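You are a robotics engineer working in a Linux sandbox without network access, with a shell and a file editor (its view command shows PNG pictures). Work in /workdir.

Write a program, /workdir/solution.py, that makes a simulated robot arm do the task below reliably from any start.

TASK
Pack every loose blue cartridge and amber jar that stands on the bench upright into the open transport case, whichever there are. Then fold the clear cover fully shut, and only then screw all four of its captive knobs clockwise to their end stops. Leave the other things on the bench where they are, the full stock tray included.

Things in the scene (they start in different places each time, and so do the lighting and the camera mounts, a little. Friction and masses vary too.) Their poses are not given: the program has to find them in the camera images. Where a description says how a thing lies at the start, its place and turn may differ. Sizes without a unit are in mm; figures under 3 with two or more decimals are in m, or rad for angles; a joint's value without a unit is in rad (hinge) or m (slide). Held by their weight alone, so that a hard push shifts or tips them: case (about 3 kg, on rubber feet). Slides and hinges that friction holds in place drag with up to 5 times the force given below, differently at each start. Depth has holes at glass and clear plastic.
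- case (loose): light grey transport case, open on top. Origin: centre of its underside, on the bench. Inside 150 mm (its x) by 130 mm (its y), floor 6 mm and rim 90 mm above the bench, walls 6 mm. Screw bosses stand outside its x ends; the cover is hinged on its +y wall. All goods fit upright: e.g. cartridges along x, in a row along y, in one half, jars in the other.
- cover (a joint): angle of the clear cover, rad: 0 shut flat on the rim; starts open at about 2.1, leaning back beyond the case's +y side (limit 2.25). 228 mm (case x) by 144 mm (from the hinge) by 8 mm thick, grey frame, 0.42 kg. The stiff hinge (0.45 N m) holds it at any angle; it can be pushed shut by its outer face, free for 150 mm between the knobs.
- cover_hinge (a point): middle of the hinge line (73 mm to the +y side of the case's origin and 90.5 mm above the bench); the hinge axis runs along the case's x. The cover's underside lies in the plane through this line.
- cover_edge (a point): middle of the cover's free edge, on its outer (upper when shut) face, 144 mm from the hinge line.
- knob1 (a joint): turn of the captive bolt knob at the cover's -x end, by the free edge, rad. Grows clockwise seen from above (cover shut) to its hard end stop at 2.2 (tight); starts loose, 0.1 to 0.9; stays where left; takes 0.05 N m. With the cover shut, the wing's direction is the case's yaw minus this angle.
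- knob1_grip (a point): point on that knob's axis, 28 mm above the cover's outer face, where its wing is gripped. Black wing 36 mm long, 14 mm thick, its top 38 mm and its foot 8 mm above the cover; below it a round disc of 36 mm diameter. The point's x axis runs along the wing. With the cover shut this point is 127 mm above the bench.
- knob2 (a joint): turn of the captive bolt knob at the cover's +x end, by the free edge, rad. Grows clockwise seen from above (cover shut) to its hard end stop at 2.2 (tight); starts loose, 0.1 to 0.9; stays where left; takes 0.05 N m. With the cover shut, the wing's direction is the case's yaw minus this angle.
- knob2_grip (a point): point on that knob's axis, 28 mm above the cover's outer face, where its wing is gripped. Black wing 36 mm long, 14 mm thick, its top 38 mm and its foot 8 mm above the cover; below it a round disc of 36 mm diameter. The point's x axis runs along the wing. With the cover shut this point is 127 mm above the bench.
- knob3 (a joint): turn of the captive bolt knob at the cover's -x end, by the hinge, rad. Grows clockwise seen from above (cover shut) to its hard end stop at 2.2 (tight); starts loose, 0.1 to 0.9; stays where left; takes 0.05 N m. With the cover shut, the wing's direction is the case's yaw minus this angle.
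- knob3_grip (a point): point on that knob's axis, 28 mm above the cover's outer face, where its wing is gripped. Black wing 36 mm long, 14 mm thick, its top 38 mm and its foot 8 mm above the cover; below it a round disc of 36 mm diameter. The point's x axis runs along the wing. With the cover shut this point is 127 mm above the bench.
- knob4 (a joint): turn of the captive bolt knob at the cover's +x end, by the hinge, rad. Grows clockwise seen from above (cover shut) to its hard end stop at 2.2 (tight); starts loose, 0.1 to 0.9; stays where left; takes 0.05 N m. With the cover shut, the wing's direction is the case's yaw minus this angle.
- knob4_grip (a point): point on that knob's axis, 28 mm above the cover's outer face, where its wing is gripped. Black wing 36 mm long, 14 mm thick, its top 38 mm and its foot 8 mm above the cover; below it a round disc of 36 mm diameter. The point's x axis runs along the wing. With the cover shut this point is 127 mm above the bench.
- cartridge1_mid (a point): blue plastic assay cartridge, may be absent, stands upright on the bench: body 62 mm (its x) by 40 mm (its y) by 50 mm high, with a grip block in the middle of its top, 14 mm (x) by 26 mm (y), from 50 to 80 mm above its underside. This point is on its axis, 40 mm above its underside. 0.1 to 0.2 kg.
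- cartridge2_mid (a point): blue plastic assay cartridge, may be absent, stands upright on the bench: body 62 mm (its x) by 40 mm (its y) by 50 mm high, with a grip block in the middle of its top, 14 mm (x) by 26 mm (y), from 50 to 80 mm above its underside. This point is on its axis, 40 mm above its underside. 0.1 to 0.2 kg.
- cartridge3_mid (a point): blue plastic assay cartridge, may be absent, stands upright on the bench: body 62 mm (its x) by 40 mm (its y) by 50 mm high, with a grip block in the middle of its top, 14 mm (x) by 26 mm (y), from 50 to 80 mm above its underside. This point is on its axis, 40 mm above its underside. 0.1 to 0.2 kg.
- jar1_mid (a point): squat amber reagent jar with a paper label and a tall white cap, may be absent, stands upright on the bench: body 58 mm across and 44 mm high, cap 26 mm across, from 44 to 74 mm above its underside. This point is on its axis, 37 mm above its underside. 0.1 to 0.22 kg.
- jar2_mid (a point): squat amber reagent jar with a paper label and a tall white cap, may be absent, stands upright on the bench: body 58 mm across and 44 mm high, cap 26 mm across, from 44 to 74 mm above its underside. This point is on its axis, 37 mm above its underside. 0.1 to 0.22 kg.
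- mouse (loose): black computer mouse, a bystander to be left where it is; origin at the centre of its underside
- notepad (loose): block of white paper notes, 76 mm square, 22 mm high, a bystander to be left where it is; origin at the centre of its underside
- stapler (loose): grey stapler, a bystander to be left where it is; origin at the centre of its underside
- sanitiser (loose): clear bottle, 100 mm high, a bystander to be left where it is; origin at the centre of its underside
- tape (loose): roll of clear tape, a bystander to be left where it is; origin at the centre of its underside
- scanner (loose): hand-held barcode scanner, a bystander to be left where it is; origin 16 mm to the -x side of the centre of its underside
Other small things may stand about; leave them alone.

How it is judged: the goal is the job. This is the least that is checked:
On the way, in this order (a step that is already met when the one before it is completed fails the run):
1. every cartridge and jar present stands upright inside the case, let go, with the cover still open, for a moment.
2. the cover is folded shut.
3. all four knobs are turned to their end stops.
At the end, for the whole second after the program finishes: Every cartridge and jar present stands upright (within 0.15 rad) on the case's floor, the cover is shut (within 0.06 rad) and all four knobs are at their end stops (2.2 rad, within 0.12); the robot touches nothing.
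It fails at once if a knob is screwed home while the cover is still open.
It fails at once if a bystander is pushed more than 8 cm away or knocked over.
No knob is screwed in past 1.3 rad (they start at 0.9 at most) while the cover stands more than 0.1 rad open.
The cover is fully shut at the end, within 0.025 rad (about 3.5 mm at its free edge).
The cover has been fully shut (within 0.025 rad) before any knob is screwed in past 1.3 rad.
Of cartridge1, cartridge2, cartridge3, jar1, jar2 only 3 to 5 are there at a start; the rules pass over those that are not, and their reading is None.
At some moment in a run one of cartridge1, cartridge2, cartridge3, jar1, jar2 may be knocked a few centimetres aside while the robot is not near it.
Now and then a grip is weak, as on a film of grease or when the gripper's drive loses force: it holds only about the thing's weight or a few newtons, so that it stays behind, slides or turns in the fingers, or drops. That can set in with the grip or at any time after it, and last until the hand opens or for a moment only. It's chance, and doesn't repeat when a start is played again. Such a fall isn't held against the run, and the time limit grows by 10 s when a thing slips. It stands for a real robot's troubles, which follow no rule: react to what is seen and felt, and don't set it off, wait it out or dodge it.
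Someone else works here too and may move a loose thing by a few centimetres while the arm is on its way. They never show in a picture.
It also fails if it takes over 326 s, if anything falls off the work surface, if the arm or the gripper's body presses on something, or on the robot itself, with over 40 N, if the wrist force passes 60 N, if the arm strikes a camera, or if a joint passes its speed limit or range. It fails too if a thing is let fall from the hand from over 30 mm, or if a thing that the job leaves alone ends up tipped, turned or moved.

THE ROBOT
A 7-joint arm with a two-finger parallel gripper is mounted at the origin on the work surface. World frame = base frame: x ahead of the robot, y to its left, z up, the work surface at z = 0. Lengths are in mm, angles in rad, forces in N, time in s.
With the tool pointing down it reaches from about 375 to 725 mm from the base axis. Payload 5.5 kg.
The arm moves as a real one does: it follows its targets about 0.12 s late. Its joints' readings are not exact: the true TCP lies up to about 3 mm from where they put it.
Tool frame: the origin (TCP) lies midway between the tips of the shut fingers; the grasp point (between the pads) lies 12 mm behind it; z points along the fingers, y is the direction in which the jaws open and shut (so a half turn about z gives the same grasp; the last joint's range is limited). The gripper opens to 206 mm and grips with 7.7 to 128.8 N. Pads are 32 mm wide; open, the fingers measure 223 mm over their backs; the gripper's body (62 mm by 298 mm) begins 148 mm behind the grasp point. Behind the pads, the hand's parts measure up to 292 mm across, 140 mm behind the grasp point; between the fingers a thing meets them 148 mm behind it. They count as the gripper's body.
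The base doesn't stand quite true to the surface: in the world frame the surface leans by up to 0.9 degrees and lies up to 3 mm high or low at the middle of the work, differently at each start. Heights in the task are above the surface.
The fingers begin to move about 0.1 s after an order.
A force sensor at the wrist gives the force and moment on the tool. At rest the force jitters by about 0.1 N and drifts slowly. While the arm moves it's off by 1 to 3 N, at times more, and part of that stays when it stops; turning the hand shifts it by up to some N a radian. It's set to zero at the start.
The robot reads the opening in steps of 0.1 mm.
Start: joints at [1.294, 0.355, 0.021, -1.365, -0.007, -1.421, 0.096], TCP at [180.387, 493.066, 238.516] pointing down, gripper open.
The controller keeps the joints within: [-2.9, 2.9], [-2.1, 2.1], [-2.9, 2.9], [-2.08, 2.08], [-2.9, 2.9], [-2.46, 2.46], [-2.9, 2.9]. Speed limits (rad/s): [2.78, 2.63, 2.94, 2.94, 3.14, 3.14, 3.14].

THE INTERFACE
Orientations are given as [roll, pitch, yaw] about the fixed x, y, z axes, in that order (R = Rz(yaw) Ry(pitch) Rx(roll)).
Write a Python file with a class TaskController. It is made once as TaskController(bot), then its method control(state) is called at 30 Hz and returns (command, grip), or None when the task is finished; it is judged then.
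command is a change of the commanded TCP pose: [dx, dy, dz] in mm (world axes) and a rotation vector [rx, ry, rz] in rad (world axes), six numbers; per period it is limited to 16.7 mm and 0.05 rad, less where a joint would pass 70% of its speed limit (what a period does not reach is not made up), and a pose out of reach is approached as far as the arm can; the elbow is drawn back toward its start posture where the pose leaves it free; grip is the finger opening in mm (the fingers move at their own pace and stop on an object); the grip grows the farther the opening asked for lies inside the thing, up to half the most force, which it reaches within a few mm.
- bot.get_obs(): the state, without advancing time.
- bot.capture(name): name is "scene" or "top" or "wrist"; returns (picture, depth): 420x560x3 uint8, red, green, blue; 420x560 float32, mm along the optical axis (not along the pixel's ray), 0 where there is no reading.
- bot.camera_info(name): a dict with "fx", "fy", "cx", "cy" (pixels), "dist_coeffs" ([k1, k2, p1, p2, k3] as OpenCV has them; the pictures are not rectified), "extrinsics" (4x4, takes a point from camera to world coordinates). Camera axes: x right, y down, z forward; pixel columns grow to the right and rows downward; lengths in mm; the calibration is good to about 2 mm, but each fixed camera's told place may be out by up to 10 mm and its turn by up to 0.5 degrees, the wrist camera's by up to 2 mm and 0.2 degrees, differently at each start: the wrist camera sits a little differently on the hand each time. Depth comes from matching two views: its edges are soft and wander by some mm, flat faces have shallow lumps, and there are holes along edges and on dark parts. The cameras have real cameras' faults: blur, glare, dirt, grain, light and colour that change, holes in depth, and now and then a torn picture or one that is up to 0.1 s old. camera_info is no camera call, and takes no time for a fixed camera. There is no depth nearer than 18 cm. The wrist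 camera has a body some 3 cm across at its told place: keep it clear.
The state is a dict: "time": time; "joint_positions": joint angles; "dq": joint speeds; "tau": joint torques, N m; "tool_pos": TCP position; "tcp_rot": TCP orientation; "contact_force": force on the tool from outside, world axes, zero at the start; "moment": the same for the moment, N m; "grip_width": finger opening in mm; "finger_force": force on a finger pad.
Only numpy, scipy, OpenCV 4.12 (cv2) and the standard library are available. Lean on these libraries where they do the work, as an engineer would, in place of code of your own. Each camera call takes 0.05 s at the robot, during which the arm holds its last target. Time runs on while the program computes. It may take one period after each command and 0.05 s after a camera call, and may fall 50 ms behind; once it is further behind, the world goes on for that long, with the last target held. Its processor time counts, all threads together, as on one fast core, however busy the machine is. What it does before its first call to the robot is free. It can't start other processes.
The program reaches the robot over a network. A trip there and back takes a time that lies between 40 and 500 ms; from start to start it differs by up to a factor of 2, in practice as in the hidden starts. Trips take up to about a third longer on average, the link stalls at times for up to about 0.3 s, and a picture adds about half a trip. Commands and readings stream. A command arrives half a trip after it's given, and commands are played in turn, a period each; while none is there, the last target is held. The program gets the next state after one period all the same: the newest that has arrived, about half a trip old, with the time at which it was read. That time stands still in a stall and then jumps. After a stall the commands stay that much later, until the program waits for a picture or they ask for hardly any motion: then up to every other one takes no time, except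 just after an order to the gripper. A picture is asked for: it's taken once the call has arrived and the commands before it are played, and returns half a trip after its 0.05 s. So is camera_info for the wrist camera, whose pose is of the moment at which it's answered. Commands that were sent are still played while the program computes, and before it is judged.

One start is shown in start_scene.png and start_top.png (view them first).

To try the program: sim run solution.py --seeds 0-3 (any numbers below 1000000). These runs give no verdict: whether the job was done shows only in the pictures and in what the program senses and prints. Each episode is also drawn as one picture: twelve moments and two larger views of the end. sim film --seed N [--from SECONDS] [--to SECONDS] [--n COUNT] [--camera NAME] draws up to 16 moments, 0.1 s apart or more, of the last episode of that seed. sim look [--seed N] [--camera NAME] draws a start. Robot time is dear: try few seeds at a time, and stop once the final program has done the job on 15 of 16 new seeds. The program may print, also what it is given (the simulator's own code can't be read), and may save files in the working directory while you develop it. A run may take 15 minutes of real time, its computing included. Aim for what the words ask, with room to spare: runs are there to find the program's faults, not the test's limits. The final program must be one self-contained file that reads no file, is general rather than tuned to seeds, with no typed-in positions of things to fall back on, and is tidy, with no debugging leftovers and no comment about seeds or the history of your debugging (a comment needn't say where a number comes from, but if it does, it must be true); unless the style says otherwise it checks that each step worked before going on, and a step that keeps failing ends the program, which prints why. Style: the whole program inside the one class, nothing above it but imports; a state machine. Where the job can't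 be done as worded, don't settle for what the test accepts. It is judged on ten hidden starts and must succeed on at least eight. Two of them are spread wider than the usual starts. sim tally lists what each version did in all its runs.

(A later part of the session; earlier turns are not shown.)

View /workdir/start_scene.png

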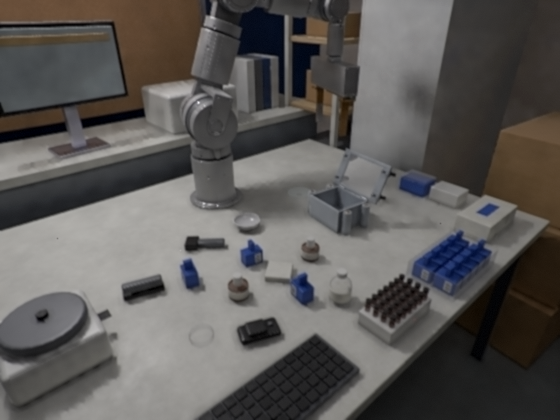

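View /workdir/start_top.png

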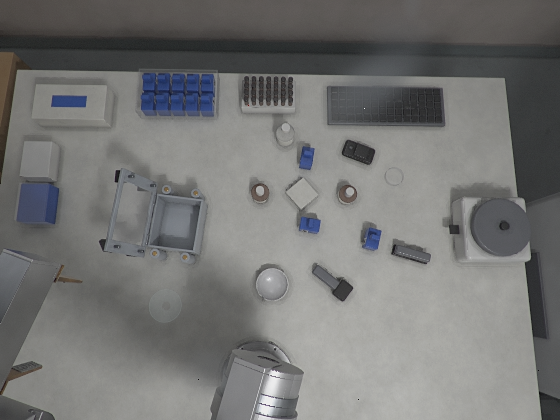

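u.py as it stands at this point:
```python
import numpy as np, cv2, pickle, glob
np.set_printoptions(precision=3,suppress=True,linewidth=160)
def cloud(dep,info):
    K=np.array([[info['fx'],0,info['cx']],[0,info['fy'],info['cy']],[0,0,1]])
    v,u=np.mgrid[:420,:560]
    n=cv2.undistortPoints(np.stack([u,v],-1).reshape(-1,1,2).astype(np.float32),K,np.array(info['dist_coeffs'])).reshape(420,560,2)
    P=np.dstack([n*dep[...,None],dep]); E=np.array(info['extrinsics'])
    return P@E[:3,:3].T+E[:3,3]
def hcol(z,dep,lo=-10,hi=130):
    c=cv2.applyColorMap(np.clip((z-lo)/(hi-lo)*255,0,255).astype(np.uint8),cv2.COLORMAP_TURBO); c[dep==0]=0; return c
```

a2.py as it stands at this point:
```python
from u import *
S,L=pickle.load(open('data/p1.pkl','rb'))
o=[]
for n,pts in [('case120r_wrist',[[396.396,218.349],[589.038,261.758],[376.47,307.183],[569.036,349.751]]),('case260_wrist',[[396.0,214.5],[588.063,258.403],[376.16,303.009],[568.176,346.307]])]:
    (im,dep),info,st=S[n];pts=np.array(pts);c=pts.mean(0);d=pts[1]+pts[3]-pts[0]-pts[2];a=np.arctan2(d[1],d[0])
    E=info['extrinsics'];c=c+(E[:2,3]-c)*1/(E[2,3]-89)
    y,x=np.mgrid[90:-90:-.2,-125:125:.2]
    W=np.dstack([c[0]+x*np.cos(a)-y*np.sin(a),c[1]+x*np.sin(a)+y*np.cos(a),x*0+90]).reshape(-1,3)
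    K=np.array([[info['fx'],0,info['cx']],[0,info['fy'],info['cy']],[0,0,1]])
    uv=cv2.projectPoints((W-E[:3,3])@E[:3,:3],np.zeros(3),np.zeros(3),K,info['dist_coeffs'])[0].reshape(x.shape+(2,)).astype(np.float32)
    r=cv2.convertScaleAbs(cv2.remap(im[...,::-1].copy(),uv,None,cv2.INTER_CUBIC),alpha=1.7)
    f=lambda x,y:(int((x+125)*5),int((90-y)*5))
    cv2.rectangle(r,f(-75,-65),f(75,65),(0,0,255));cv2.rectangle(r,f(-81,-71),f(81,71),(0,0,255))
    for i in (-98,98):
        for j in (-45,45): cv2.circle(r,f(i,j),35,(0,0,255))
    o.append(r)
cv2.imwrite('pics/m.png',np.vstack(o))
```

```bash
cd /workdir; cat > solution.py <<'E'
import itertools
from collections import Counter, deque
from types import SimpleNamespace

import cv2
import numpy as np
from scipy.optimize import least_squares
from scipy.spatial.transform import Rotation


class TaskController:
    """Packs the goods into the case, folds the cover shut and tightens its four knobs.

    A state machine: each `_state_*` method is a generator that yields one arm command per
    period and returns the name of the next state.

        survey -> calibrate -> inspect -> pick -> carry -> place -> inspect ...
        inspect -> recheck -> close -> check_cover -> turn -> check_cover ... -> done

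    Lengths are in mm, angles in rad. Poses are (x, y, yaw) in the bench frame: the world
    frame, levelled on the bench as the latest wrist picture shows it.
    """

    RATE = 30.0

    # The case, in its own frame.
    FLOOR, RIM = 6.0, 90.0
    INSIDE = np.array([75.0, 65.0])
    HINGE_Y, HINGE_Z = 73.0, 90.5
    COVER_LENGTH, COVER_THICKNESS = 144.0, 8.0
    BOLTS = np.array([[-98.0, -45.0], [98.0, -45.0], [-98.0, 45.0], [98.0, 45.0]])
    INSERT_Z, INSERT_RADIUS = 91.0, 6.7

    # The goods: half footprint, body and total height, gripped width, and places in the case.
    GOODS = {
        "cartridge": SimpleNamespace(half=(31.0, 20.0), body=50.0, top=80.0, width=14.0,
                                     lane=-36.0, slots=(43.5, -43.5, 0.0)),
        "jar": SimpleNamespace(half=(29.0, 29.0), body=44.0, top=74.0, width=26.0,
                               lane=35.0, slots=(33.0, -31.5)),
    }

    # The knobs.
    WING_HALF = (18.0, 7.0)
    WING_FOOT, WING_TOP = 106.5, 136.5
    KNOB_STOP = 2.2

    # The arm and the hand.
    REACH = (330.0, 790.0)       # goods are looked for at these distances from the base axis
    WRIST_RANGE = 2.6            # largest tool yaw relative to the arm's bearing
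    PAD_HALF = 16.0
    CAMERA_AHEAD = 69.0          # of the wrist camera along the tool's x
    CLEAR_Z = 120.0              # a fingertip or an underside this high clears all but the cover
    OVER_COVER_Z = 255.0
    LAG = 6                      # periods by which the readings trail the commands

    def __init__(self, bot):
        self.bot = bot
        self.state, self.step = "survey", None
        self.setbacks = Counter()
        self.rays = {}

        self.obs = bot.get_obs()
        self.readings = deque(maxlen=12)
        self.frame = np.eye(4)
        self.tilt = Rotation.identity()
        self.pos = np.array(self.obs["tool_pos"], float)
        self.yaw = float(self.obs["tcp_rot"][2])
        self.sent_pos = self.pos.copy()
        self.sent_rot = Rotation.from_euler("xyz", self.obs["tcp_rot"])
        self.trail = deque([self.pos.copy()], maxlen=self.LAG)
        self.grip = 30.0

        self.camera_shift = np.zeros(3)
        self.top_shift = np.zeros(2)
        self.case = None
        self.cover_angle = None
        self.leads = []          # places on the bench where goods may stand
        self.dead_ends = []      # leads that turned out to be something else
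        self.packed = []
        self.item = None
        self.knobs = None

    def control(self, state):
        self.obs = state
        if not self.readings or state["time"] > self.readings[-1][0]:
            self.readings.append((state["time"], np.array(state["tool_pos"]), state["tcp_rot"][2]))
        while self.state not in ("done", "failed"):
            if self.step is None:
                self.step = getattr(self, "_state_" + self.state)()
            try:
                return next(self.step), self.grip
            except StopIteration as end:
                self.state, self.step = end.value, None
        return None

    def _say(self, text):
        print(f"[{self.obs['time']:5.1f} s] {text}")

    def _retry(self, state, why, limit=3):
        """Name the state that recovers from a setback, or give up if it keeps happening."""
        self.setbacks[why] += 1
        if self.setbacks[why] > limit:
            self._say(f"giving up: {why} ({self.setbacks[why]} times)")
            return "failed"
        self._say(f"{why}; trying again")
        return state

    # ------------------------------------------------------------------ states: packing

    def _state_survey(self):
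        """Find the case and the goods roughly, from the top camera."""
        view = self._view("top")
        self.case = self._find_case_roughly(view)
        if self.case is None:
            yield from self._hold(0.3)
            return self._retry("survey", "the top camera shows no open case")
        self.top_shift = np.zeros(2)
        self.leads = self._find_leads(view)
        return "calibrate"

    def _state_calibrate(self):
        """See the case from opposite sides: half the difference is the wrist camera's error."""
        rough = self.case.copy()
        self.camera_shift = np.zeros(3)
        found = []
        for side in (1, -1):
            yield from self._travel(self._on_case(0, -side * 45), 200.0,
                                    self._usable_yaw(self.case[2] + side * np.pi / 2, self.case, 2 * np.pi))
            view = yield from self._look_at_case()
            if view is None:
                yield from self._stand_clear()
                return self._retry("survey", "the wrist camera does not find the case")
            found.append((self._to_world(np.r_[self.case[:2], self.INSERT_Z]), view))
        error = (found[0][0] - found[1][0]) / 2
        if np.linalg.norm(error[:2]) > 6.0:
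            return self._retry("calibrate", "the case moved between two views")
        self.camera_shift = -found[0][1].camera[:3, :3].T @ np.r_[error[:2], 0.0]
        if np.linalg.norm(self.case[:2] - rough[:2]) < 25.0:
            self.top_shift = self.case[:2] - rough[:2]
            self.leads = [lead + self.top_shift for lead in self.leads]
        return "inspect"

    def _state_inspect(self):
        """Look into the case and decide what has to be picked next."""
        self.grip = 30.0
        spot = self._on_case(0, -self.CAMERA_AHEAD)
        yield from self._travel(spot, max(self.pos[2], 165.0), self._case_yaw())
        view = yield from self._look_at_case()
        if view is None:
            yield from self._stand_clear()
            return self._retry("survey", "the wrist camera does not find the case")
        if np.linalg.norm(self._on_case(0, -self.CAMERA_AHEAD) - spot) > 20.0:
            return self._retry("inspect", "the case has been moved", 5)
        self.cover_angle = self._measure_cover(view) or self.cover_angle
        goods = self._find_goods(view)
        self._note_leads(goods)
        self.packed = [item for item in goods if self._at_case(item.pose)]
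        perched = [item for item in self.packed if abs(item.base - self.FLOOR) > 4.0]
        if perched:
            self.item = max(perched, key=lambda item: item.base)
            return self._retry("repick", "a thing does not stand on the case's floor", 4)
        return "pick" if self.leads else "recheck"

    def _state_pick(self):
        """Go to the nearest lead and grasp what stands there, if it is one of the goods."""
        lead = min(self.leads, key=lambda xy: np.linalg.norm(xy - self.case[:2]))
        self.leads = [xy for xy in self.leads if xy is not lead]
        item = yield from self._sight(lead, self._usable_yaw(self.yaw, lead, np.pi), False)
        if item is None:
            self.dead_ends.append(lead)
            return "pick" if self.leads else "inspect"
        self.leads = [xy for xy in self.leads if np.linalg.norm(xy - item.pose[:2]) > 30.0]
        if self._plan_slot(item.kind, self.packed) is None:
            self.leads.append(item.pose[:2].copy())
            movable = [other for other in self.packed if self._plan_slot(other.kind, self._without(other))]
            if not movable:
                return self._retry("inspect", "there is no room in the case", 1)
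            self.item = max(movable, key=self._off_slot)
            return self._retry("repick", "a thing in the case is in the way", 4)
        self.spare_spot = item.pose.copy()
        if not (yield from self._grasp(item)):
            self.leads.append(item.pose[:2].copy())
            return self._retry("pick", "the grasp did not hold", 6)
        return "carry"

    def _state_repick(self):
        """Grasp a thing that is at the case but not in its place."""
        self.packed = self._without(self.item)
        yaw = self._grasp_yaw(self.item)
        item = yield from self._sight(self.item.pose[:2], yaw, True)
        if item is None or not (yield from self._grasp(item)):
            return self._retry("inspect", "the grasp did not hold", 6)
        return "carry"

    def _state_carry(self):
        """Bring the held thing over its side of the case and find the case afresh."""
        item, slot = self.item, self._plan_slot(self.item.kind, self.packed)
        if slot is None:
            return self._retry("put_back", "there is no room in the case", 1)
        height = max(self.pos[2], self.CLEAR_Z + item.hang)
        spot = self._on_case(slot.x, min(slot.entry, 10.0))
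        if (yield from self._travel(spot, height, self._case_yaw(), item.hang, lambda: not self._holding())):
            return "dropped"
        if (yield from self._look_at_case()) is None:
            return self._retry("put_back", "the wrist camera does not find the case")
        return "place"

    def _state_place(self):
        """Lower the held thing into its slot until it is felt to stand, and let go."""
        item, slot = self.item, self._plan_slot(self.item.kind, self.packed)
        entry = self._on_case(slot.x, slot.entry - item.ahead)
        goal = self._on_case(slot.x, slot.y - item.ahead)
        height = self.pos[2]
        yield from self._move(np.r_[entry, height], self._case_yaw())
        yield from self._settle(0.5)
        if not self._holding():
            return "dropped"
        floor = self.FLOOR + item.hang
        touched = yield from self._lower([(entry, self.RIM - 8 + item.hang, 40.0), (entry, floor + 35, 45.0),
                                          (goal, floor + 4, 40.0), (goal, floor - 4, 10.0)])
        if not self._holding():
            return "dropped"
        if not touched or self.pos[2] > floor + 28.0:
            yield from self._move(np.r_[self.pos[:2], height], speed=120.0)
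            item.blocked += 1
            return self._retry("carry" if item.blocked < 2 else "put_back", "the way into the case is blocked", 6)
        yield from self._let_go(item, height)
        return "inspect"

    def _state_put_back(self):
        """Stand the held thing on the bench again, so that it can be grasped afresh."""
        item, spot = self.item, self.spare_spot
        height = max(self.pos[2], self.CLEAR_Z + item.hang)
        yaw = self._usable_yaw(spot[2] + np.pi / 2, spot, np.pi)
        if (yield from self._travel(spot[:2], height, yaw, item.hang, lambda: not self._holding())):
            return "dropped"
        yield from self._settle()
        yield from self._lower([(spot[:2], item.hang + 30, 60.0), (spot[:2], item.hang - 10, 20.0)])
        yield from self._let_go(item, height)
        self.leads.append(spot[:2].copy())
        return "inspect"

    def _state_dropped(self):
        """The hand is empty: the thing is to be looked for below where it was lost."""
        lost_at = self._tcp()[:2]
        if not self._at_case(lost_at):
            self.leads.append(lost_at)
        self.grip = 30.0
        yield from self._settle()
        yield from self._move(np.r_[self.pos[:2], max(self.pos[2], 165.0)])
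        return self._retry("inspect", "the thing slipped out of the hand", 6)

    def _state_recheck(self):
        """With the arm out of the top camera's way, make sure that nothing is left to pack."""
        yield from self._stand_clear()
        leads = [xy + self.top_shift for _ in range(2) for xy in self._find_leads(self._view("top"))]
        for xy in leads:
            if all(np.linalg.norm(xy - known) > 30.0 for known in self.dead_ends + self.leads):
                self.leads.append(xy)
        if self.leads:
            return self._retry("pick", "something is still on the bench", 4)
        self._say(f"packed {len(self.packed)} things")
        return "close"

    # ------------------------------------------------------------------ states: cover and knobs

    def _state_close(self):
        """Push the cover shut with the closed fingers, along the arc of its outer face."""
        self.grip = 0.0
        start = min(self.cover_angle, 2.25) + 0.15
        first = self._push_point(start)
        yield from self._travel(first[:2], self.OVER_COVER_Z, self._case_yaw())
        yield from self._settle()
        if (yield from self._lower([(first[:2], first[2], 60.0)])):
            yield from self._move(np.r_[self.pos[:2], self.OVER_COVER_Z])
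            return self._retry("inspect", "the fingers did not get behind the cover")
        zero, drag = self._force(), 0.0
        angle, rate = start, 0.0
        while angle > -0.06:
            rate = min(rate + 0.02, 0.35, 0.06 + 1.5 * max(angle - 0.04, 0.0))
            angle -= rate / self.RATE
            yield self._command(self._push_point(angle), self.yaw)
            load = np.linalg.norm(self._force() - zero)
            if 0.15 < angle < 0.4:
                drag = max(drag, load)
            if load > (min(drag + 12.0, 40.0) if angle < 0.15 else 40.0):
                break
        yield from self._move(self.pos + [0, 0, 60.0], speed=120.0)
        return "check_cover"

    def _state_check_cover(self):
        for yaw in (self._case_yaw(),):
            for z in (200.0, 160.0):
                yield from self._travel(self._on_case(0, -self.CAMERA_AHEAD), z, yaw)
                yield from self._settle()
                self._view("wrist")
        return "done"

    # ------------------------------------------------------------------ handling

    def _sight(self, xy, yaw, at_case):
        """Hover by the thing nearest to `xy` until it is seen from close above; None if there is none."""
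        self.grip = 30.0
        height = self.CLEAR_Z + 15.0 if not at_case else max(self.pos[2], 165.0)
        for _ in range(4):
            yield from self._travel(self._within_reach(xy - 35.0 * self._heading(yaw)), height, yaw)
            yield from self._settle()
            for _ in range(2):
                goods = self._find_goods(self._view("wrist"))
                near = [item for item in goods if self._at_case(item.pose) == at_case
                        and np.linalg.norm(item.pose[:2] - xy) < 90.0]
                if near:
                    break
            self._note_leads(goods)
            if not near:
                return None
            item = min(near, key=lambda item: np.linalg.norm(item.pose[:2] - xy))
            if np.linalg.norm(item.pose[:2] - xy) < 22.0:
                return item
            xy, yaw = item.pose[:2], self._grasp_yaw(item)
        return None

    def _grasp(self, item):
        """Grasp a thing by its block or cap and lift it; False, with the hand open, if that fails."""
        shape = self.GOODS[item.kind]
        self.item, xy = item, item.pose[:2]
        self.grip = shape.width + 18.0
        above = max(item.base + shape.top + 25.0, self.CLEAR_Z)
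        yield from self._move(np.r_[xy, above], self._grasp_yaw(item))
        yield from self._settle(1.0)
        blocked = yield from self._lower([(xy, item.base + shape.top - 6, 50.0),
                                          (xy, item.base + shape.body + 5, 50.0)])
        if not blocked:
            yield from self._settle(0.6)
            tcp = self._tcp()
            item.hang = tcp[2] - item.base
            item.ahead = (xy - tcp[:2]) @ self._heading(self.yaw)
            item.blocked = 0
            yield from self._work_jaws(0.0)
            if self._holding():
                top = np.r_[self.pos[:2], max(self.CLEAR_Z, item.base + 15.0) + item.hang]
                yield from self._move(top, speed=150.0, stop=lambda: not self._holding())
                if self._holding():
                    return True
        yield from self._work_jaws(shape.width + 18.0)
        yield from self._move(np.r_[self.pos[:2], max(above, self.pos[2])], speed=120.0)
        return False

    def _let_go(self, item, height):
        yield from self._work_jaws(self.GOODS[item.kind].width + 12.0)
        yield from self._move(self.pos + [0, 0, 35.0], speed=90.0)
        yield from self._move(np.r_[self.pos[:2], height])

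    def _holding(self):
        return abs(self.obs["grip_width"] - self.GOODS[self.item.kind].width) < 5.0

    def _grasp_yaw(self, item):
        if item.kind == "cartridge":
            return self._usable_yaw(item.pose[2] + np.pi / 2, item.pose, np.pi)
        bearing = np.arctan2(item.pose[1], item.pose[0])
        return np.clip(self.yaw, bearing - self.WRIST_RANGE, bearing + self.WRIST_RANGE)

    def _look_at_case(self):
        """Update the case's pose from a wrist picture; returns that view, or None."""
        yield from self._settle()
        for _ in range(3):
            view = self._view("wrist")
            pose = self._find_open_case(view)
            if pose is not None:
                self.case = pose
                return view
            yield from self._move(self.pos + [0, 0, 25.0])
            yield from self._settle()
        return None

    def _stand_clear(self):
        """Take the hand over the cover's edge, where it hides neither goods nor case."""
        yield from self._travel(self._within_reach(self._on_case(0, 185.0)), self.OVER_COVER_Z, self._case_yaw())
        yield from self._settle()

    # ------------------------------------------------------------------ layout of the case

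    def _on_case(self, x, y):
        return self.case[:2] + self._turn(self.case[2]) @ [x, y]

    def _in_case(self, xy):
        """Bench points (..., 2) in the case's frame."""
        return (xy - self.case[:2]) @ self._turn(self.case[2])

    def _at_case(self, pose):
        return bool(np.all(np.abs(self._in_case(pose[:2])) < self.INSIDE + 10.0))

    def _case_yaw(self):
        """Tool yaw for work at the case: jaws along its x, camera towards its hinge."""
        return self._usable_yaw(self.case[2] + np.pi / 2, self.case, 2 * np.pi)

    def _without(self, item):
        return [other for other in self.packed if other is not item]

    def _extent(self, item):
        """Centre and half size of a thing's bounding box in the case's frame."""
        half = np.array(self.GOODS[item.kind].half)
        if item.kind == "cartridge":
            half = np.abs(self._turn(item.pose[2] - self.case[2])) @ half
        return self._in_case(item.pose[:2]), half

    def _off_slot(self, item):
        shape, (centre, half) = self.GOODS[item.kind], self._extent(item)
        return (abs(centre[0] - shape.lane) / 3 + min(abs(centre[1] - y) for y in shape.slots)
                + half[1] - shape.half[1])

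    def _plan_slot(self, kind, others):
        """The first free slot for a kind, and the y at which to enter it clear of the walls."""
        shape = self.GOODS[kind]
        spans = [(centre[1], half[1]) for centre, half in map(self._extent, others)
                 if abs(centre[0] - shape.lane) < half[0] + shape.half[0] + 1.0]
        for y in shape.slots:
            low = max([-self.INSIDE[1]] + [mid + half for mid, half in spans if mid <= y]) + shape.half[1]
            high = min([self.INSIDE[1]] + [mid - half for mid, half in spans if mid > y]) - shape.half[1]
            middle = (low + high) / 2
            goal = middle if high - low < 14.0 else np.clip(y, low + 1.5, high - 1.5)
            if high - low > 2.5 and abs(goal - y) < 7.0:
                return SimpleNamespace(x=shape.lane, y=goal, entry=goal + np.clip(middle - goal, -6.0, 6.0))
        return None

    def _push_point(self, angle):
        """TCP place at which the fingers' edge just touches the cover at this angle."""
        along = np.array([-np.cos(angle), np.sin(angle)])
        face = np.array([self.HINGE_Y, self.HINGE_Z]) + self.COVER_THICKNESS * np.array([np.sin(angle), np.cos(angle)])
        y, z = face + (self.COVER_LENGTH - 17.0) * along
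        y = max(y, face[0] + self.COVER_LENGTH * along[0])
        return np.r_[self._on_case(0, y + self.PAD_HALF), z]

    def _note_leads(self, goods):
        for item in goods:
            xy = item.pose[:2]
            if not self._at_case(xy):
                self.leads = [lead for lead in self.leads if np.linalg.norm(lead - xy) > 30.0] + [xy.copy()]

    # ------------------------------------------------------------------ motion

    @staticmethod
    def _turn(angle):
        return np.array([[np.cos(angle), -np.sin(angle)], [np.sin(angle), np.cos(angle)]])

    @staticmethod
    def _heading(angle):
        return np.array([np.cos(angle), np.sin(angle)])

    @staticmethod
    def _wrap(angle, period=2 * np.pi):
        return (angle + period / 2) % period - period / 2

    @staticmethod
    def _within_reach(xy):
        radius = np.linalg.norm(xy)
        return xy * np.clip(radius, 380.0, 720.0) / radius

    def _usable_yaw(self, yaw, place, period):
        """Of yaw + k * period, the one nearest the present yaw that the last joint allows at `place`."""
        bearing = np.arctan2(place[1], place[0])
        options = bearing + self._wrap(yaw - bearing, period) + period * np.array([-1, 0, 1])
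        return min(options, key=lambda a: abs(a - self.yaw) + 100 * max(abs(a - bearing) - self.WRIST_RANGE, 0))

    def _to_world(self, point):
        return self.frame[:3, :3] @ point + self.frame[:3, 3]

    def _to_bench(self, point):
        return (point - self.frame[:3, 3]) @ self.frame[:3, :3]

    def _tcp(self):
        return self._to_bench(np.array(self.obs["tool_pos"]))

    def _force(self):
        return np.array(self.obs["contact_force"])

    def _command(self, pos, yaw):
        """The change of the commanded pose that leads to this place and yaw, tool square to the bench."""
        self.pos, self.yaw = np.array(pos, float), float(yaw)
        self.trail.append(self.pos)
        lean = (Rotation.from_matrix(self.frame[:3, :3]) * self.tilt.inv()).as_rotvec()
        self.tilt = Rotation.from_rotvec(0.1 * lean) * self.tilt
        rot = self.tilt * Rotation.from_euler("xyz", [np.pi, 0.0, self.yaw])
        shift = self._to_world(self.pos) - self.sent_pos
        spin = (rot * self.sent_rot.inv()).as_rotvec()
        self.sent_pos, self.sent_rot = self.sent_pos + shift, rot
        return np.r_[shift, spin]

    def _hold(self, seconds):
        for _ in range(round(seconds * self.RATE)):
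            yield self._command(self.pos, self.yaw)

    def _move(self, goal, yaw=None, speed=250.0, spin=1.2, stop=None):
        """A straight move with soft ramps; True if `stop()` cut it short."""
        start, start_yaw = self.pos, self.yaw
        turn = 0.0 if yaw is None else yaw - start_yaw
        length = np.linalg.norm(goal - start)
        cruise = max(length / speed, abs(turn) / spin, 1e-3)
        ramp = max(min(length / cruise / 600.0, np.sqrt(length / 600.0)),
                   min(abs(turn) / cruise / 4.0, np.sqrt(abs(turn) / 4.0)), 0.1)
        pace = np.convolve(np.ones(int(np.ceil(max(cruise, ramp) * self.RATE))),
                           np.hanning(int(ramp * self.RATE) + 4)[1:-1])
        for share in np.cumsum(pace) / pace.sum():
            if stop is not None and stop():
                return True
            yield self._command(start + share * (goal - start), start_yaw + share * turn)
        return False

    def _travel(self, xy, z, yaw, hang=0.0, stop=None):
        """Move to a place above the bench, over the open cover if that is in the way."""
        path = self._in_case(np.linspace(self.pos[:2], xy, 40))
        margin = 45.0 if hang else 28.0
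        crossing = np.any((np.abs(path[:, 0]) < 114.0 + 45.0) & (path[:, 1] > 88.0 - margin) & (path[:, 1] < 240.0))
        goals = [np.r_[xy, z]]
        if crossing and self.knobs is None:
            height = max(self.OVER_COVER_Z + hang, z)
            goals = [np.r_[self.pos[:2], max(height, self.pos[2])], np.r_[xy, height], np.r_[xy, z]]
        for index, goal in enumerate(goals):
            turn_to = yaw if index == len(goals) // 2 else self.yaw
            if np.linalg.norm(goal - self.pos) > 0.5 or turn_to != self.yaw:
                if (yield from self._move(goal, turn_to, 220.0 if hang else 300.0, stop=stop)):
                    return True
        return False

    def _still(self):
        """Whether the readings of the last 0.15 s show the tool at rest."""
        now, pos, yaw = self.readings[-1]
        for time, past_pos, past_yaw in reversed(self.readings):
            if np.linalg.norm(past_pos - pos) > 0.4 or abs(self._wrap(past_yaw - yaw)) > 0.003:
                return False
            if now - time > 0.15:
                return True
        return False

    def _settle(self, tolerance=4.0):
        """Wait until the tool rests at its target, making up what the joints' friction leaves."""
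        begun = self.obs["time"]
        last = begun
        while self.obs["time"] < begun + 2.5:
            yield self._command(self.pos, self.yaw)
            now = self.obs["time"]
            if now == last or now < begun + 0.25:
                continue
            last = now
            error = self._to_world(self.pos) - self.obs["tool_pos"]
            twist = (self.sent_rot * Rotation.from_euler("xyz", self.obs["tcp_rot"]).inv()).as_rotvec()
            size = np.linalg.norm(error * [1.0, 1.0, 0.5])
            if size < tolerance and np.linalg.norm(twist) < 0.012:
                if self._still():
                    return
            elif np.max(np.abs(self.obs["dq"])) < 0.05:
                self.sent_pos = self.sent_pos - np.clip(0.1 * error, -2.0, 2.0)
                self.sent_rot = Rotation.from_rotvec(-0.08 * twist) * self.sent_rot

    def _lower(self, legs, limit=5.0):
        """Go down through (xy, z, speed) legs, held to the line; True, and unloaded, on a touch."""
        zero, speed = self._force(), 0.0
        for index, (xy, z, top_speed) in enumerate(legs):
            end_speed = legs[index + 1][2] if index + 1 < len(legs) else 5.0
            while self.pos[2] > z + 1e-6:
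                load = self._force() - zero
                if load[2] > limit or np.linalg.norm(load) > 4 * limit:
                    yield self._command(np.r_[self.pos[:2], min(self._tcp()[2] + 0.3, self.pos[2] + 15.0)], self.yaw)
                    return True
                left = self.pos[2] - z
                speed = min(speed + 250.0 / self.RATE, top_speed, np.sqrt(end_speed ** 2 + 2 * 200.0 * left))
                share = min(speed / self.RATE / left, 1.0)
                if np.linalg.norm(load[:2]) < 3.0:
                    self.sent_pos[:2] -= 0.08 * np.clip((self.trail[0] - self._tcp())[:2], -2.0, 2.0)
                yield self._command(self.pos + share * (np.r_[xy, z] - self.pos), self.yaw)
        for _ in range(self.LAG):
            yield self._command(self.pos, self.yaw)
        if (self._force() - zero)[2] > limit:
            yield self._command(np.r_[self.pos[:2], self._tcp()[2] + 0.3], self.yaw)
            return True
        return False

    def _work_jaws(self, opening):
        """Order an opening and wait until the fingers have stopped."""
        self.grip = opening
        begun = since = self.obs["time"]
        width = self.obs["grip_width"]
        while self.obs["time"] < begun + 2.5:
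            yield self._command(self.pos, self.yaw)
            if abs(self.obs["grip_width"] - width) > 0.25:
                since, width = self.obs["time"], self.obs["grip_width"]
            arrived = abs(width - opening) < 1.5 or (opening < width and self.obs["finger_force"] > 3.0)
            if self.obs["time"] > since + (0.12 if arrived else 0.7) and self.obs["time"] > begun + 0.3:
                return

    # ------------------------------------------------------------------ perception: views

    def _view(self, name):
        """Take a picture; returns its points over the bench plane and its white-balanced colours."""
        picture, depth = self.bot.capture(name)
        info = self.bot.camera_info(name)
        lens = np.array([[info["fx"], 0, info["cx"]], [0, info["fy"], info["cy"]], [0, 0, 1.0]])
        distortion = np.array(info["dist_coeffs"], float)
        if name not in self.rays:
            pixels = np.mgrid[:depth.shape[0], :depth.shape[1]][::-1].reshape(2, -1).T.astype(np.float32)
            flat = cv2.undistortPoints(pixels.reshape(-1, 1, 2).copy(), lens, distortion).reshape(*depth.shape, 2)
            self.rays[name] = np.dstack([flat, np.ones_like(depth)])
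        camera = np.array(info["extrinsics"], float)
        if name == "wrist":
            camera[:3, 3] += camera[:3, :3] @ self.camera_shift
        sparse = (self.rays[name][::4, ::4] * depth[::4, ::4, None])[depth[::4, ::4] > 0]
        frame = self._fit_bench(sparse @ camera[:3, :3].T + camera[:3, 3])
        if name == "wrist":
            world = self._to_world(self.pos)
            self.frame = frame
            self.pos = self._to_bench(world)
        camera = np.linalg.inv(frame) @ camera
        rays = cv2.transform(self.rays[name], camera[:3, :3])
        points = rays * depth[..., None] + camera[:3, 3].astype(np.float32)
        height = np.where(depth > 0, points[..., 2], -100.0).astype(np.float32)

        colour = cv2.GaussianBlur(picture.astype(np.float32), (0, 0), 0.8)
        bench = colour[::4, ::4][np.abs(height[::4, ::4]) < 5.0]
        colour /= np.maximum(np.median(bench if len(bench) else colour[:, 0], axis=0), 1.0)
        red, blue = colour[..., 0], colour[..., 2]
        return SimpleNamespace(camera=camera, lens=lens, distortion=distortion, rays=rays, xy=points[..., :2],
                               height=height, grey=colour.mean(axis=2), tint=red - blue,
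                               warmth=(red - blue) / (red + blue + 0.1))

    def _fit_bench(self, points):
        """The frame (4x4, to world) of the bench plane among world points."""
        points = points[(np.abs(points[:, 2]) < 35.0) & (np.linalg.norm(points[:, :2], axis=1) < 900.0)]
        if len(points) < 300:
            return self.frame
        design = np.c_[points[:, :2], np.ones(len(points))]
        plane = np.array([0.0, 0.0, np.percentile(points[:, 2], 35)])
        for band in (10.0, 6.0, 4.0, 3.0, 2.5, 2.0):
            near = np.abs(points[:, 2] - design @ plane) < band
            plane = np.linalg.lstsq(design[near], points[near, 2], rcond=None)[0]
        if np.hypot(plane[0], plane[1]) > 0.035:
            return self.frame
        frame = np.eye(4)
        frame[:3, :3] = Rotation.from_rotvec([plane[1], -plane[0], 0.0]).as_matrix()
        frame[2, 3] = plane[2]
        return frame

    @staticmethod
    def _sample(view, layer, xy, z, interpolation=cv2.INTER_LINEAR):
        """A layer of a view at bench points xy (..., 2) of height z; NaN outside the picture."""
        points = np.concatenate([xy, np.broadcast_to(z, xy.shape[:-1])[..., None]], axis=-1).reshape(-1, 3)
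        local = (points - view.camera[:3, 3]) @ view.camera[:3, :3]
        pixels = cv2.projectPoints(local, np.zeros(3), np.zeros(3), view.lens, view.distortion)[0]
        values = cv2.remap(layer, pixels.astype(np.float32), None, interpolation, borderValue=np.nan)
        return values.reshape(xy.shape[:-1])

    @staticmethod
    def _at_height(view, pixels, z):
        """Where the rays of some pixels meet the plane at height z, and the area they cover there."""
        rays = view.rays[pixels]
        depth = (z - view.camera[2, 3]) / rays[:, 2]
        area = np.sum(depth ** 2 / np.abs(rays[:, 2])) / (view.lens[0, 0] * view.lens[1, 1])
        return view.camera[:2, 3] + rays[:, :2] * depth[:, None], area

    @staticmethod
    def _blobs(mask, smallest, close=0):
        """The pixel indices (rows, columns) of each connected part of a mask."""
        mask = mask.astype(np.uint8)
        if close:
            mask = cv2.morphologyEx(mask, cv2.MORPH_CLOSE, np.ones((close, close), np.uint8))
        count, labels, stats, _ = cv2.connectedComponentsWithStats(mask)
        for label in range(1, count):
            left, top, width, height, size = stats[label]
            if size >= smallest:
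                rows, columns = np.nonzero(labels[top:top + height, left:left + width] == label)
                yield rows + top, columns + left

    @staticmethod
    def _spread(xy):
        """Direction of the long axis of some points, and their standard deviations (long, short)."""
        values, vectors = np.linalg.eigh(np.cov(xy.T))
        return np.arctan2(vectors[1, 1], vectors[0, 1]), np.sqrt(np.abs(values[::-1]))

    @staticmethod
    def _rectangle(half, count=12):
        """Points along the sides of a rectangle, short of its corners, and their outward normals."""
        along = np.linspace(-0.8, 0.8, count)[:, None]
        normals = np.array([[1.0, 0.0], [-1.0, 0.0], [0.0, 1.0], [0.0, -1.0]])
        points = np.concatenate([(normal + along * normal[::-1]) * half for normal in normals])
        return points, np.repeat(normals, count, axis=0)

    @staticmethod
    def _circle(radius, count=36):
        angles = np.linspace(0, 2 * np.pi, count, endpoint=False)
        normals = np.c_[np.cos(angles), np.sin(angles)]
        return radius * normals, normals

    def _fit_outline(self, view, layer, outline, pose, top, foot):
        """Refine the pose of an upright prism that is dark in `layer`; also the share of its outline seen."""
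        pose = np.array(pose, float)
        for reach in (5.0, 3.0, 2.0):
            points, normals = (part @ self._turn(pose[2]).T for part in outline)
            facing = np.sum(normals * (view.camera[:2, 3] - pose[:2] - points), axis=1) > 0
            steps = np.arange(-reach, reach + 0.1, 0.2)
            probes = pose[:2] + points[:, None] + normals[:, None] * steps[:, None]
            profile = self._sample(view, layer, probes, np.where(facing, foot, top)[:, None])
            slope = np.nan_to_num(np.gradient(cv2.blur(profile, (5, 1)), axis=1))
            offset, strength = steps[slope.argmax(axis=1)], slope.max(axis=1)
            sharp = (strength > 0.4 * np.percentile(strength, 75)) & (np.abs(offset) < reach - 0.3)
            if sharp.sum() < 6:
                return pose, 0.0
            lever = (points[:, 0] * normals[:, 1] - points[:, 1] * normals[:, 0]) / 20.0
            design = np.c_[normals, lever][sharp]
            change = least_squares(lambda d: np.r_[design @ d - offset[sharp], 0.2 * d], np.zeros(3),
                                   loss="soft_l1", f_scale=0.4).x
            pose += change * [1.0, 1.0, 1 / 20.0]
        return pose, np.sum(np.abs(design @ change - offset[sharp]) < 1.0) / len(points)

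    # ------------------------------------------------------------------ perception: things

    def _find_case_roughly(self, view):
        """Match the rim and the raised cover against the top camera's heights, on a 5 mm grid."""
        cell, corner, size, half = 5.0, np.array([100.0, -750.0]), (170, 300), 40

        def grid(xy, shape):
            counts = np.histogram2d(*(xy / cell + 0.5).T, bins=shape, range=[(0, shape[0]), (0, shape[1])])[0]
            return counts.astype(np.float32)

        def layer(low, high):
            filled = grid(view.xy[(view.height > low) & (view.height < high)] - corner, size) > 0
            return cv2.GaussianBlur(filled.astype(np.float32), (0, 0), 1.0)

        def kernel(xy, yaw):
            return grid(xy @ self._turn(yaw).T + half * cell, (2 * half + 1,) * 2) / len(xy)

        rim = np.r_[self._rectangle(self.INSIDE + 3)[0], np.repeat(self.BOLTS, 4, axis=0)]
        hollow = np.r_[self._rectangle(self.INSIDE - 25)[0], np.linspace([-80, -100], [80, -100], 16)]
        cover = np.r_[np.linspace([-105, 140], [105, 140], 20), np.linspace([-100, 105], [-100, 140], 6),
                      np.linspace([100, 105], [100, 140], 6)]
        middle, high = layer(55.0, 115.0), layer(130.0, 235.0)
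        best = (0.7, None)
        for yaw in np.arange(-np.pi, np.pi, 0.08):
            score = (cv2.filter2D(middle, -1, kernel(rim, yaw) - kernel(hollow, yaw), borderType=cv2.BORDER_CONSTANT)
                     + 0.6 * cv2.filter2D(high, -1, kernel(cover, yaw), borderType=cv2.BORDER_CONSTANT))
            if score.max() > best[0]:
                best = (score.max(), np.r_[corner + cell * np.array(np.unravel_index(score.argmax(), size)), yaw])
        return best[1]

    def _find_leads(self, view):
        """Places within reach, outside the case, where the top camera shows something like the goods."""
        spots = []
        for mask, z, areas in ((view.warmth < -0.2, 45.0, (900.0, 11000.0)),
                               ((view.warmth > 0.1) & (view.height < 100.0), 44.0, (700.0, 7000.0))):
            for pixels in self._blobs(mask, 30, close=3):
                xy, area = self._at_height(view, pixels, z)
                if areas[0] < area < areas[1] and self._spread(xy)[1][0] < 55.0:
                    spots.append(xy.mean(axis=0))
        for pixels in self._blobs(view.height > 52.0, 12, close=3):
            heights = view.height[pixels]
            xy = view.xy[pixels][heights > 52.0]
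            if heights.max() < 88.0 and len(xy) > 8 and self._spread(xy)[1][0] < 16.0:
                spots.append(xy.mean(axis=0))
        leads = []
        for xy in spots:
            x, y = self._in_case(xy + self.top_shift)
            on_case = abs(x) < 118.0 and -80.0 < y < 190.0
            if (self.REACH[0] < np.linalg.norm(xy) < self.REACH[1] and xy[0] > 100.0 and not on_case
                    and all(np.linalg.norm(xy - lead) > 35.0 for lead in leads)):
                leads.append(xy)
        return leads

    def _match_bolts(self, marks, support):
        """The case pose near the known one that puts the most bolts on `marks`, by a rigid fit."""
        best = (0.0, None)
        for (a, b), (i, j) in itertools.product(itertools.combinations(marks, 2), itertools.permutations(range(4), 2)):
            seen, model = b - a, self.BOLTS[j] - self.BOLTS[i]
            yaw = np.arctan2(seen[1], seen[0]) - np.arctan2(model[1], model[0])
            if abs(np.linalg.norm(seen) - np.linalg.norm(model)) > 3.0 or abs(self._wrap(yaw - self.case[2])) > 0.6:
                continue
            expected = a + (self.BOLTS - self.BOLTS[i]) @ self._turn(yaw).T
            gaps = np.linalg.norm(expected[:, None] - np.array(marks), axis=2)
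            hit = gaps.min(axis=1) < 4.0
            model, seen = self.BOLTS[hit], np.array(marks)[gaps.argmin(axis=1)[hit]]
            product = (model - model.mean(axis=0)).T @ (seen - seen.mean(axis=0))
            yaw = self.case[2] + self._wrap(np.arctan2(product[0, 1] - product[1, 0], np.trace(product)) - self.case[2])
            pose = np.r_[seen.mean(axis=0) - self._turn(yaw) @ model.mean(axis=0), yaw]
            fit = support(pose)
            if fit > 0.5 and hit.sum() + fit > best[0]:
                best = (hit.sum() + fit, pose)
        return best[1]

    def _find_open_case(self, view):
        """The case's pose from the brass inserts in its bosses, checked against the height of its rim."""
        marks = []
        for pixels in self._blobs(view.warmth > 0.08, 40, close=3):
            xy, area = self._at_height(view, pixels, self.INSERT_Z)
            if 80.0 < area < 260.0:
                long, short = self._spread(xy)[1]
                if long < 1.25 * short:
                    pose, seen = self._fit_outline(view, -view.tint, self._circle(self.INSERT_RADIUS, 20),
                                                   np.r_[xy.mean(axis=0), 0.0], self.INSERT_Z, self.INSERT_Z)
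                    if seen > 0.6:
                        marks.append(pose[:2])
        rim = self._rectangle(self.INSIDE + 3)[0]

        def support(pose):
            heights = self._sample(view, view.height, pose[:2] + rim @ self._turn(pose[2]).T, self.RIM, cv2.INTER_NEAREST)
            on_rim = np.sum(np.abs(heights - self.RIM) < 12.0)
            return on_rim / (on_rim + np.sum((heights > -50.0) & (heights < self.RIM - 25.0)) + 3)

        return self._match_bolts(marks, support)

    def _measure_cover(self, view):
        """The angle of the raised cover, from the inner face of its frame; None if it is not seen."""
        raised = view.height > self.RIM + 20.0
        x, y = self._in_case(view.xy[raised]).T
        out, up = self.HINGE_Y - y, view.height[raised] - self.HINGE_Z
        radius = np.hypot(out, up)
        frame = (np.abs(x) > 60.0) & (np.abs(x) < 112.0) & (radius > 50.0) & (radius < 138.0)
        return float(np.median(np.arctan2(up, out)[frame])) if frame.sum() > 200 else None

    def _find_goods(self, view):
        """The upright cartridges and jars within reach that a wrist picture shows."""
        goods = []
        blue = view.warmth < -0.2
        below_hand = view.height < self.pos[2] - 8.0
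        for pixels in self._blobs(blue & below_hand, 300):
            heights = view.height[pixels]
            tops = np.zeros_like(blue)
            tops[pixels] = heights > max(np.percentile(heights, 97) - 12.0, 65.0)
            for block in self._blobs(tops, 80, close=3):
                goods.append(self._fit_cartridge(view, block))
        raised = cv2.morphologyEx((~blue & below_hand & (view.height > 62.0)).astype(np.uint8),
                                  cv2.MORPH_CLOSE, np.ones((3, 3), np.uint8))
        raised = cv2.morphologyEx(raised, cv2.MORPH_OPEN, cv2.getStructuringElement(cv2.MORPH_ELLIPSE, (13, 13)))
        for cap in self._blobs(raised, 150):
            goods.append(self._fit_jar(view, cap))
        return [item for item in goods if item and self.REACH[0] < np.linalg.norm(item.pose[:2]) < self.REACH[1]]

    def _flat_top(self, view, pixels):
        """Height, points and area of the level top among some pixels."""
        heights = view.height[pixels]
        level = np.median(heights[heights >= np.percentile(heights, 30)])
        on_top = (np.abs(heights - level) < 6.0) | (heights < -50.0)
        return (level, *self._at_height(view, (pixels[0][on_top], pixels[1][on_top]), level))

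    def _fit_cartridge(self, view, block):
        shape = self.GOODS["cartridge"]
        level, xy, area = self._flat_top(view, block)
        if not 170.0 < area < 620.0:
            return None
        base, centre = level - shape.top, xy.mean(axis=0)
        across = self._spread(xy)[0] + np.pi / 2
        fits = [self._fit_outline(view, view.tint, self._rectangle(shape.half), np.r_[centre, across + turn],
                                  base + shape.body, base) for turn in (0.0, -0.15, 0.15)]
        pose, seen = max(fits, key=lambda fit: fit[1])
        if seen < 0.3 or np.linalg.norm(pose[:2] - centre) > 6.0:
            pose = np.r_[centre, across]
        face = pose[:2] + self._rectangle(0.8 * np.array(shape.half))[0] @ self._turn(pose[2]).T
        if np.mean(self._sample(view, view.warmth, face, base + shape.body) < -0.15) < 0.6:
            return None
        return SimpleNamespace(kind="cartridge", pose=pose, base=base, seen=seen, rough=centre)

    def _fit_jar(self, view, cap):
        shape = self.GOODS["jar"]
        level, xy, area = self._flat_top(view, cap)
        if not 280.0 < area < 850.0:
            return None
        base, centre = level - shape.top, xy.mean(axis=0)
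        if np.mean(self._sample(view, view.warmth, centre + self._circle(22.0)[0], base + shape.body) > 0.07) < 0.5:
            return None
        pose, seen = self._fit_outline(view, -view.tint, self._circle(shape.half[0]), np.r_[centre, 0.0],
                                       base + shape.body, base + shape.body - 4.0)
        if seen < 0.4 or np.linalg.norm(pose[:2] - centre) > 6.0:
            pose = np.r_[centre, 0.0]
        return SimpleNamespace(kind="jar", pose=pose, base=base, seen=seen, rough=centre)
E
cat > off.py <<'E'
from u import *
import time, importlib, solution
class Bot:
    def get_obs(s): return dict(tool_pos=[180,493,238],tcp_rot=[np.pi,0,1.2],time=0)
    def capture(s,n): return s.d[0]
    def camera_info(s,n): return s.d[1]
def mk():
    b=Bot(); return b,solution.TaskController(b)
def px(c,v,xy,z):
    p=(np.r_[xy,z]-v.camera[:3,3])@v.camera[:3,:3]
    return tuple(np.round(cv2.projectPoints(p[None],np.zeros(3),np.zeros(3),v.lens,v.distortion)[0].ravel()).astype(int).tolist())
E
cat > a3.py <<'E'
from off import *
o=[]
for f in sorted(glob.glob('data/start*')+glob.glob('data/top*')):
    b,c=mk(); b.d=pickle.load(open(f,'rb'))['top']; t=time.time()
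    v=c._view('top'); c.case=c._find_case_roughly(v); L=c._find_leads(v); print(c.case,len(L),round(time.time()-t,2),[int(np.linalg.norm(l)) for l in L])
    im=b.d[0][0][...,::-1].copy()
    for l in L: cv2.circle(im,px(c,v,l,45),14,(0,255,0))
    for l in c.BOLTS: cv2.circle(im,px(c,v,c._on_case(*l),90),4,(0,0,255))
    o.append(im[50:340])
cv2.imwrite('pics/m.png',np.vstack([np.hstack(o[i:i+3]) for i in range(0,12,3)]))
S,L=pickle.load(open('data/p1.pkl','rb'))
for n in S:
    if 'wrist' not in n: continue
    b,c=mk(); b.d=S[n]; c.pos=S[n][2]['tool_pos']; c.case=np.array([486,305,.2]); c._view('wrist');t=time.time(); v=c._view('wrist');t1=time.time()
    p=c._find_open_case(v);t2=time.time()
    print(n,p,c._measure_cover(v))
    for g in c._find_goods(v): print('    ',g.kind,g.pose,round(g.base,1),round(g.seen,2),g.rough-g.pose[:2])
    print('  t',round(t1-t,3),round(t2-t1,3),round(time.time()-t2,3))
E
python3 a3.py
```

View /workdir/pics/m.png

```text
[475.    300.      0.218] 4 0.45 [658, 585, 698, 577]
[550.     40.     -0.182] 4 0.45 [558, 571, 456, 678]
[570.    110.      0.058] 3 0.44 [673, 579, 476]
[575.     70.     -0.262] 4 0.44 [642, 577, 409, 495]
[545.     70.     -0.102] 4 0.43 [623, 608, 556, 481]
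[550.    155.     -0.022] 5 0.45 [553, 707, 554, 665, 586]
[575.    115.      0.138] 4 0.46 [524, 558, 661, 660]
[575.    115.     -0.102] 4 0.46 [596, 531, 662, 480]
[545.    200.      0.138] 5 0.45 [710, 655, 630, 667, 507]
[460.    240.      0.058] 5 0.46 [697, 519, 533, 553, 658]
[575.     70.      0.218] 5 0.46 [688, 546, 431, 698, 495]
[470.    225.     -0.262] 3 0.45 [650, 543, 492]
case260_wrist [481.174 280.425   0.22 ] 1.8662979703783016
  t 0.02 0.026 0.03
case180_wrist [481.056 281.328   0.221] 1.8701924836665238
  t 0.013 0.012 0.005
case120_wrist [480.815 281.634   0.222] 1.7709476665341015
  t 0.014 0.012 0.004
case180r_wrist [483.069 284.369   0.222] None
  t 0.014 0.024 0.005
case120r_wrist [481.972 283.57    0.222] None
  t 0.014 0.023 0.004
cart180_wrist None None
     cartridge [ 552.425 -379.451    3.518] -0.2 0.75 [ 0.271 -0.43 ]
     cartridge [ 525.687 -283.505    3.522] -0.3 0.48 [ 0.94  -1.468]
     jar [ 456.252 -388.955    0.   ] 0.2 0.14 [0. 0.]
     jar [ 688.733 -193.651    0.   ] 0.0 0.5 [1.545 0.645]
  t 0.014 0.001 0.054
cart115_wrist None None
     cartridge [ 553.287 -379.785    3.521] -0.0 0.75 [-0.007  0.607]
     cartridge [ 526.189 -283.616    3.528] -0.0 0.46 [ 1.173 -1.354]
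     jar [ 457.137 -388.994    0.   ] 0.1 0.17 [0. 0.]
     jar [ 688.927 -193.595    0.   ] -0.1 0.58 [1.436 0.257]
  t 0.013 0.001 0.055
jar115_wrist None None
     cartridge [ 551.002 -379.746    3.509] -0.1 0.56 [-0.89 -0.05]
     cartridge [ 523.184 -285.041    3.541] 0.0 0.44 [ 0.65  -0.203]
     jar [ 452.909 -389.404    0.   ] 0.4 0.42 [4.996 0.896]
  t 0.012 0.001 0.051
jar160_wrist None None
     jar [ 690.793 -190.924    0.   ] 0.1 0.28 [0. 0.]
  t 0.015 0.008 0.01
near_wrist None None
     cartridge [ 523.008 -284.541    3.559] -0.1 0.46 [-1.222  1.637]
     jar [ 452.299 -387.477    0.   ] -0.3 0.5 [ 0.165 -0.291]
  t 0.014 0.001 0.029
```

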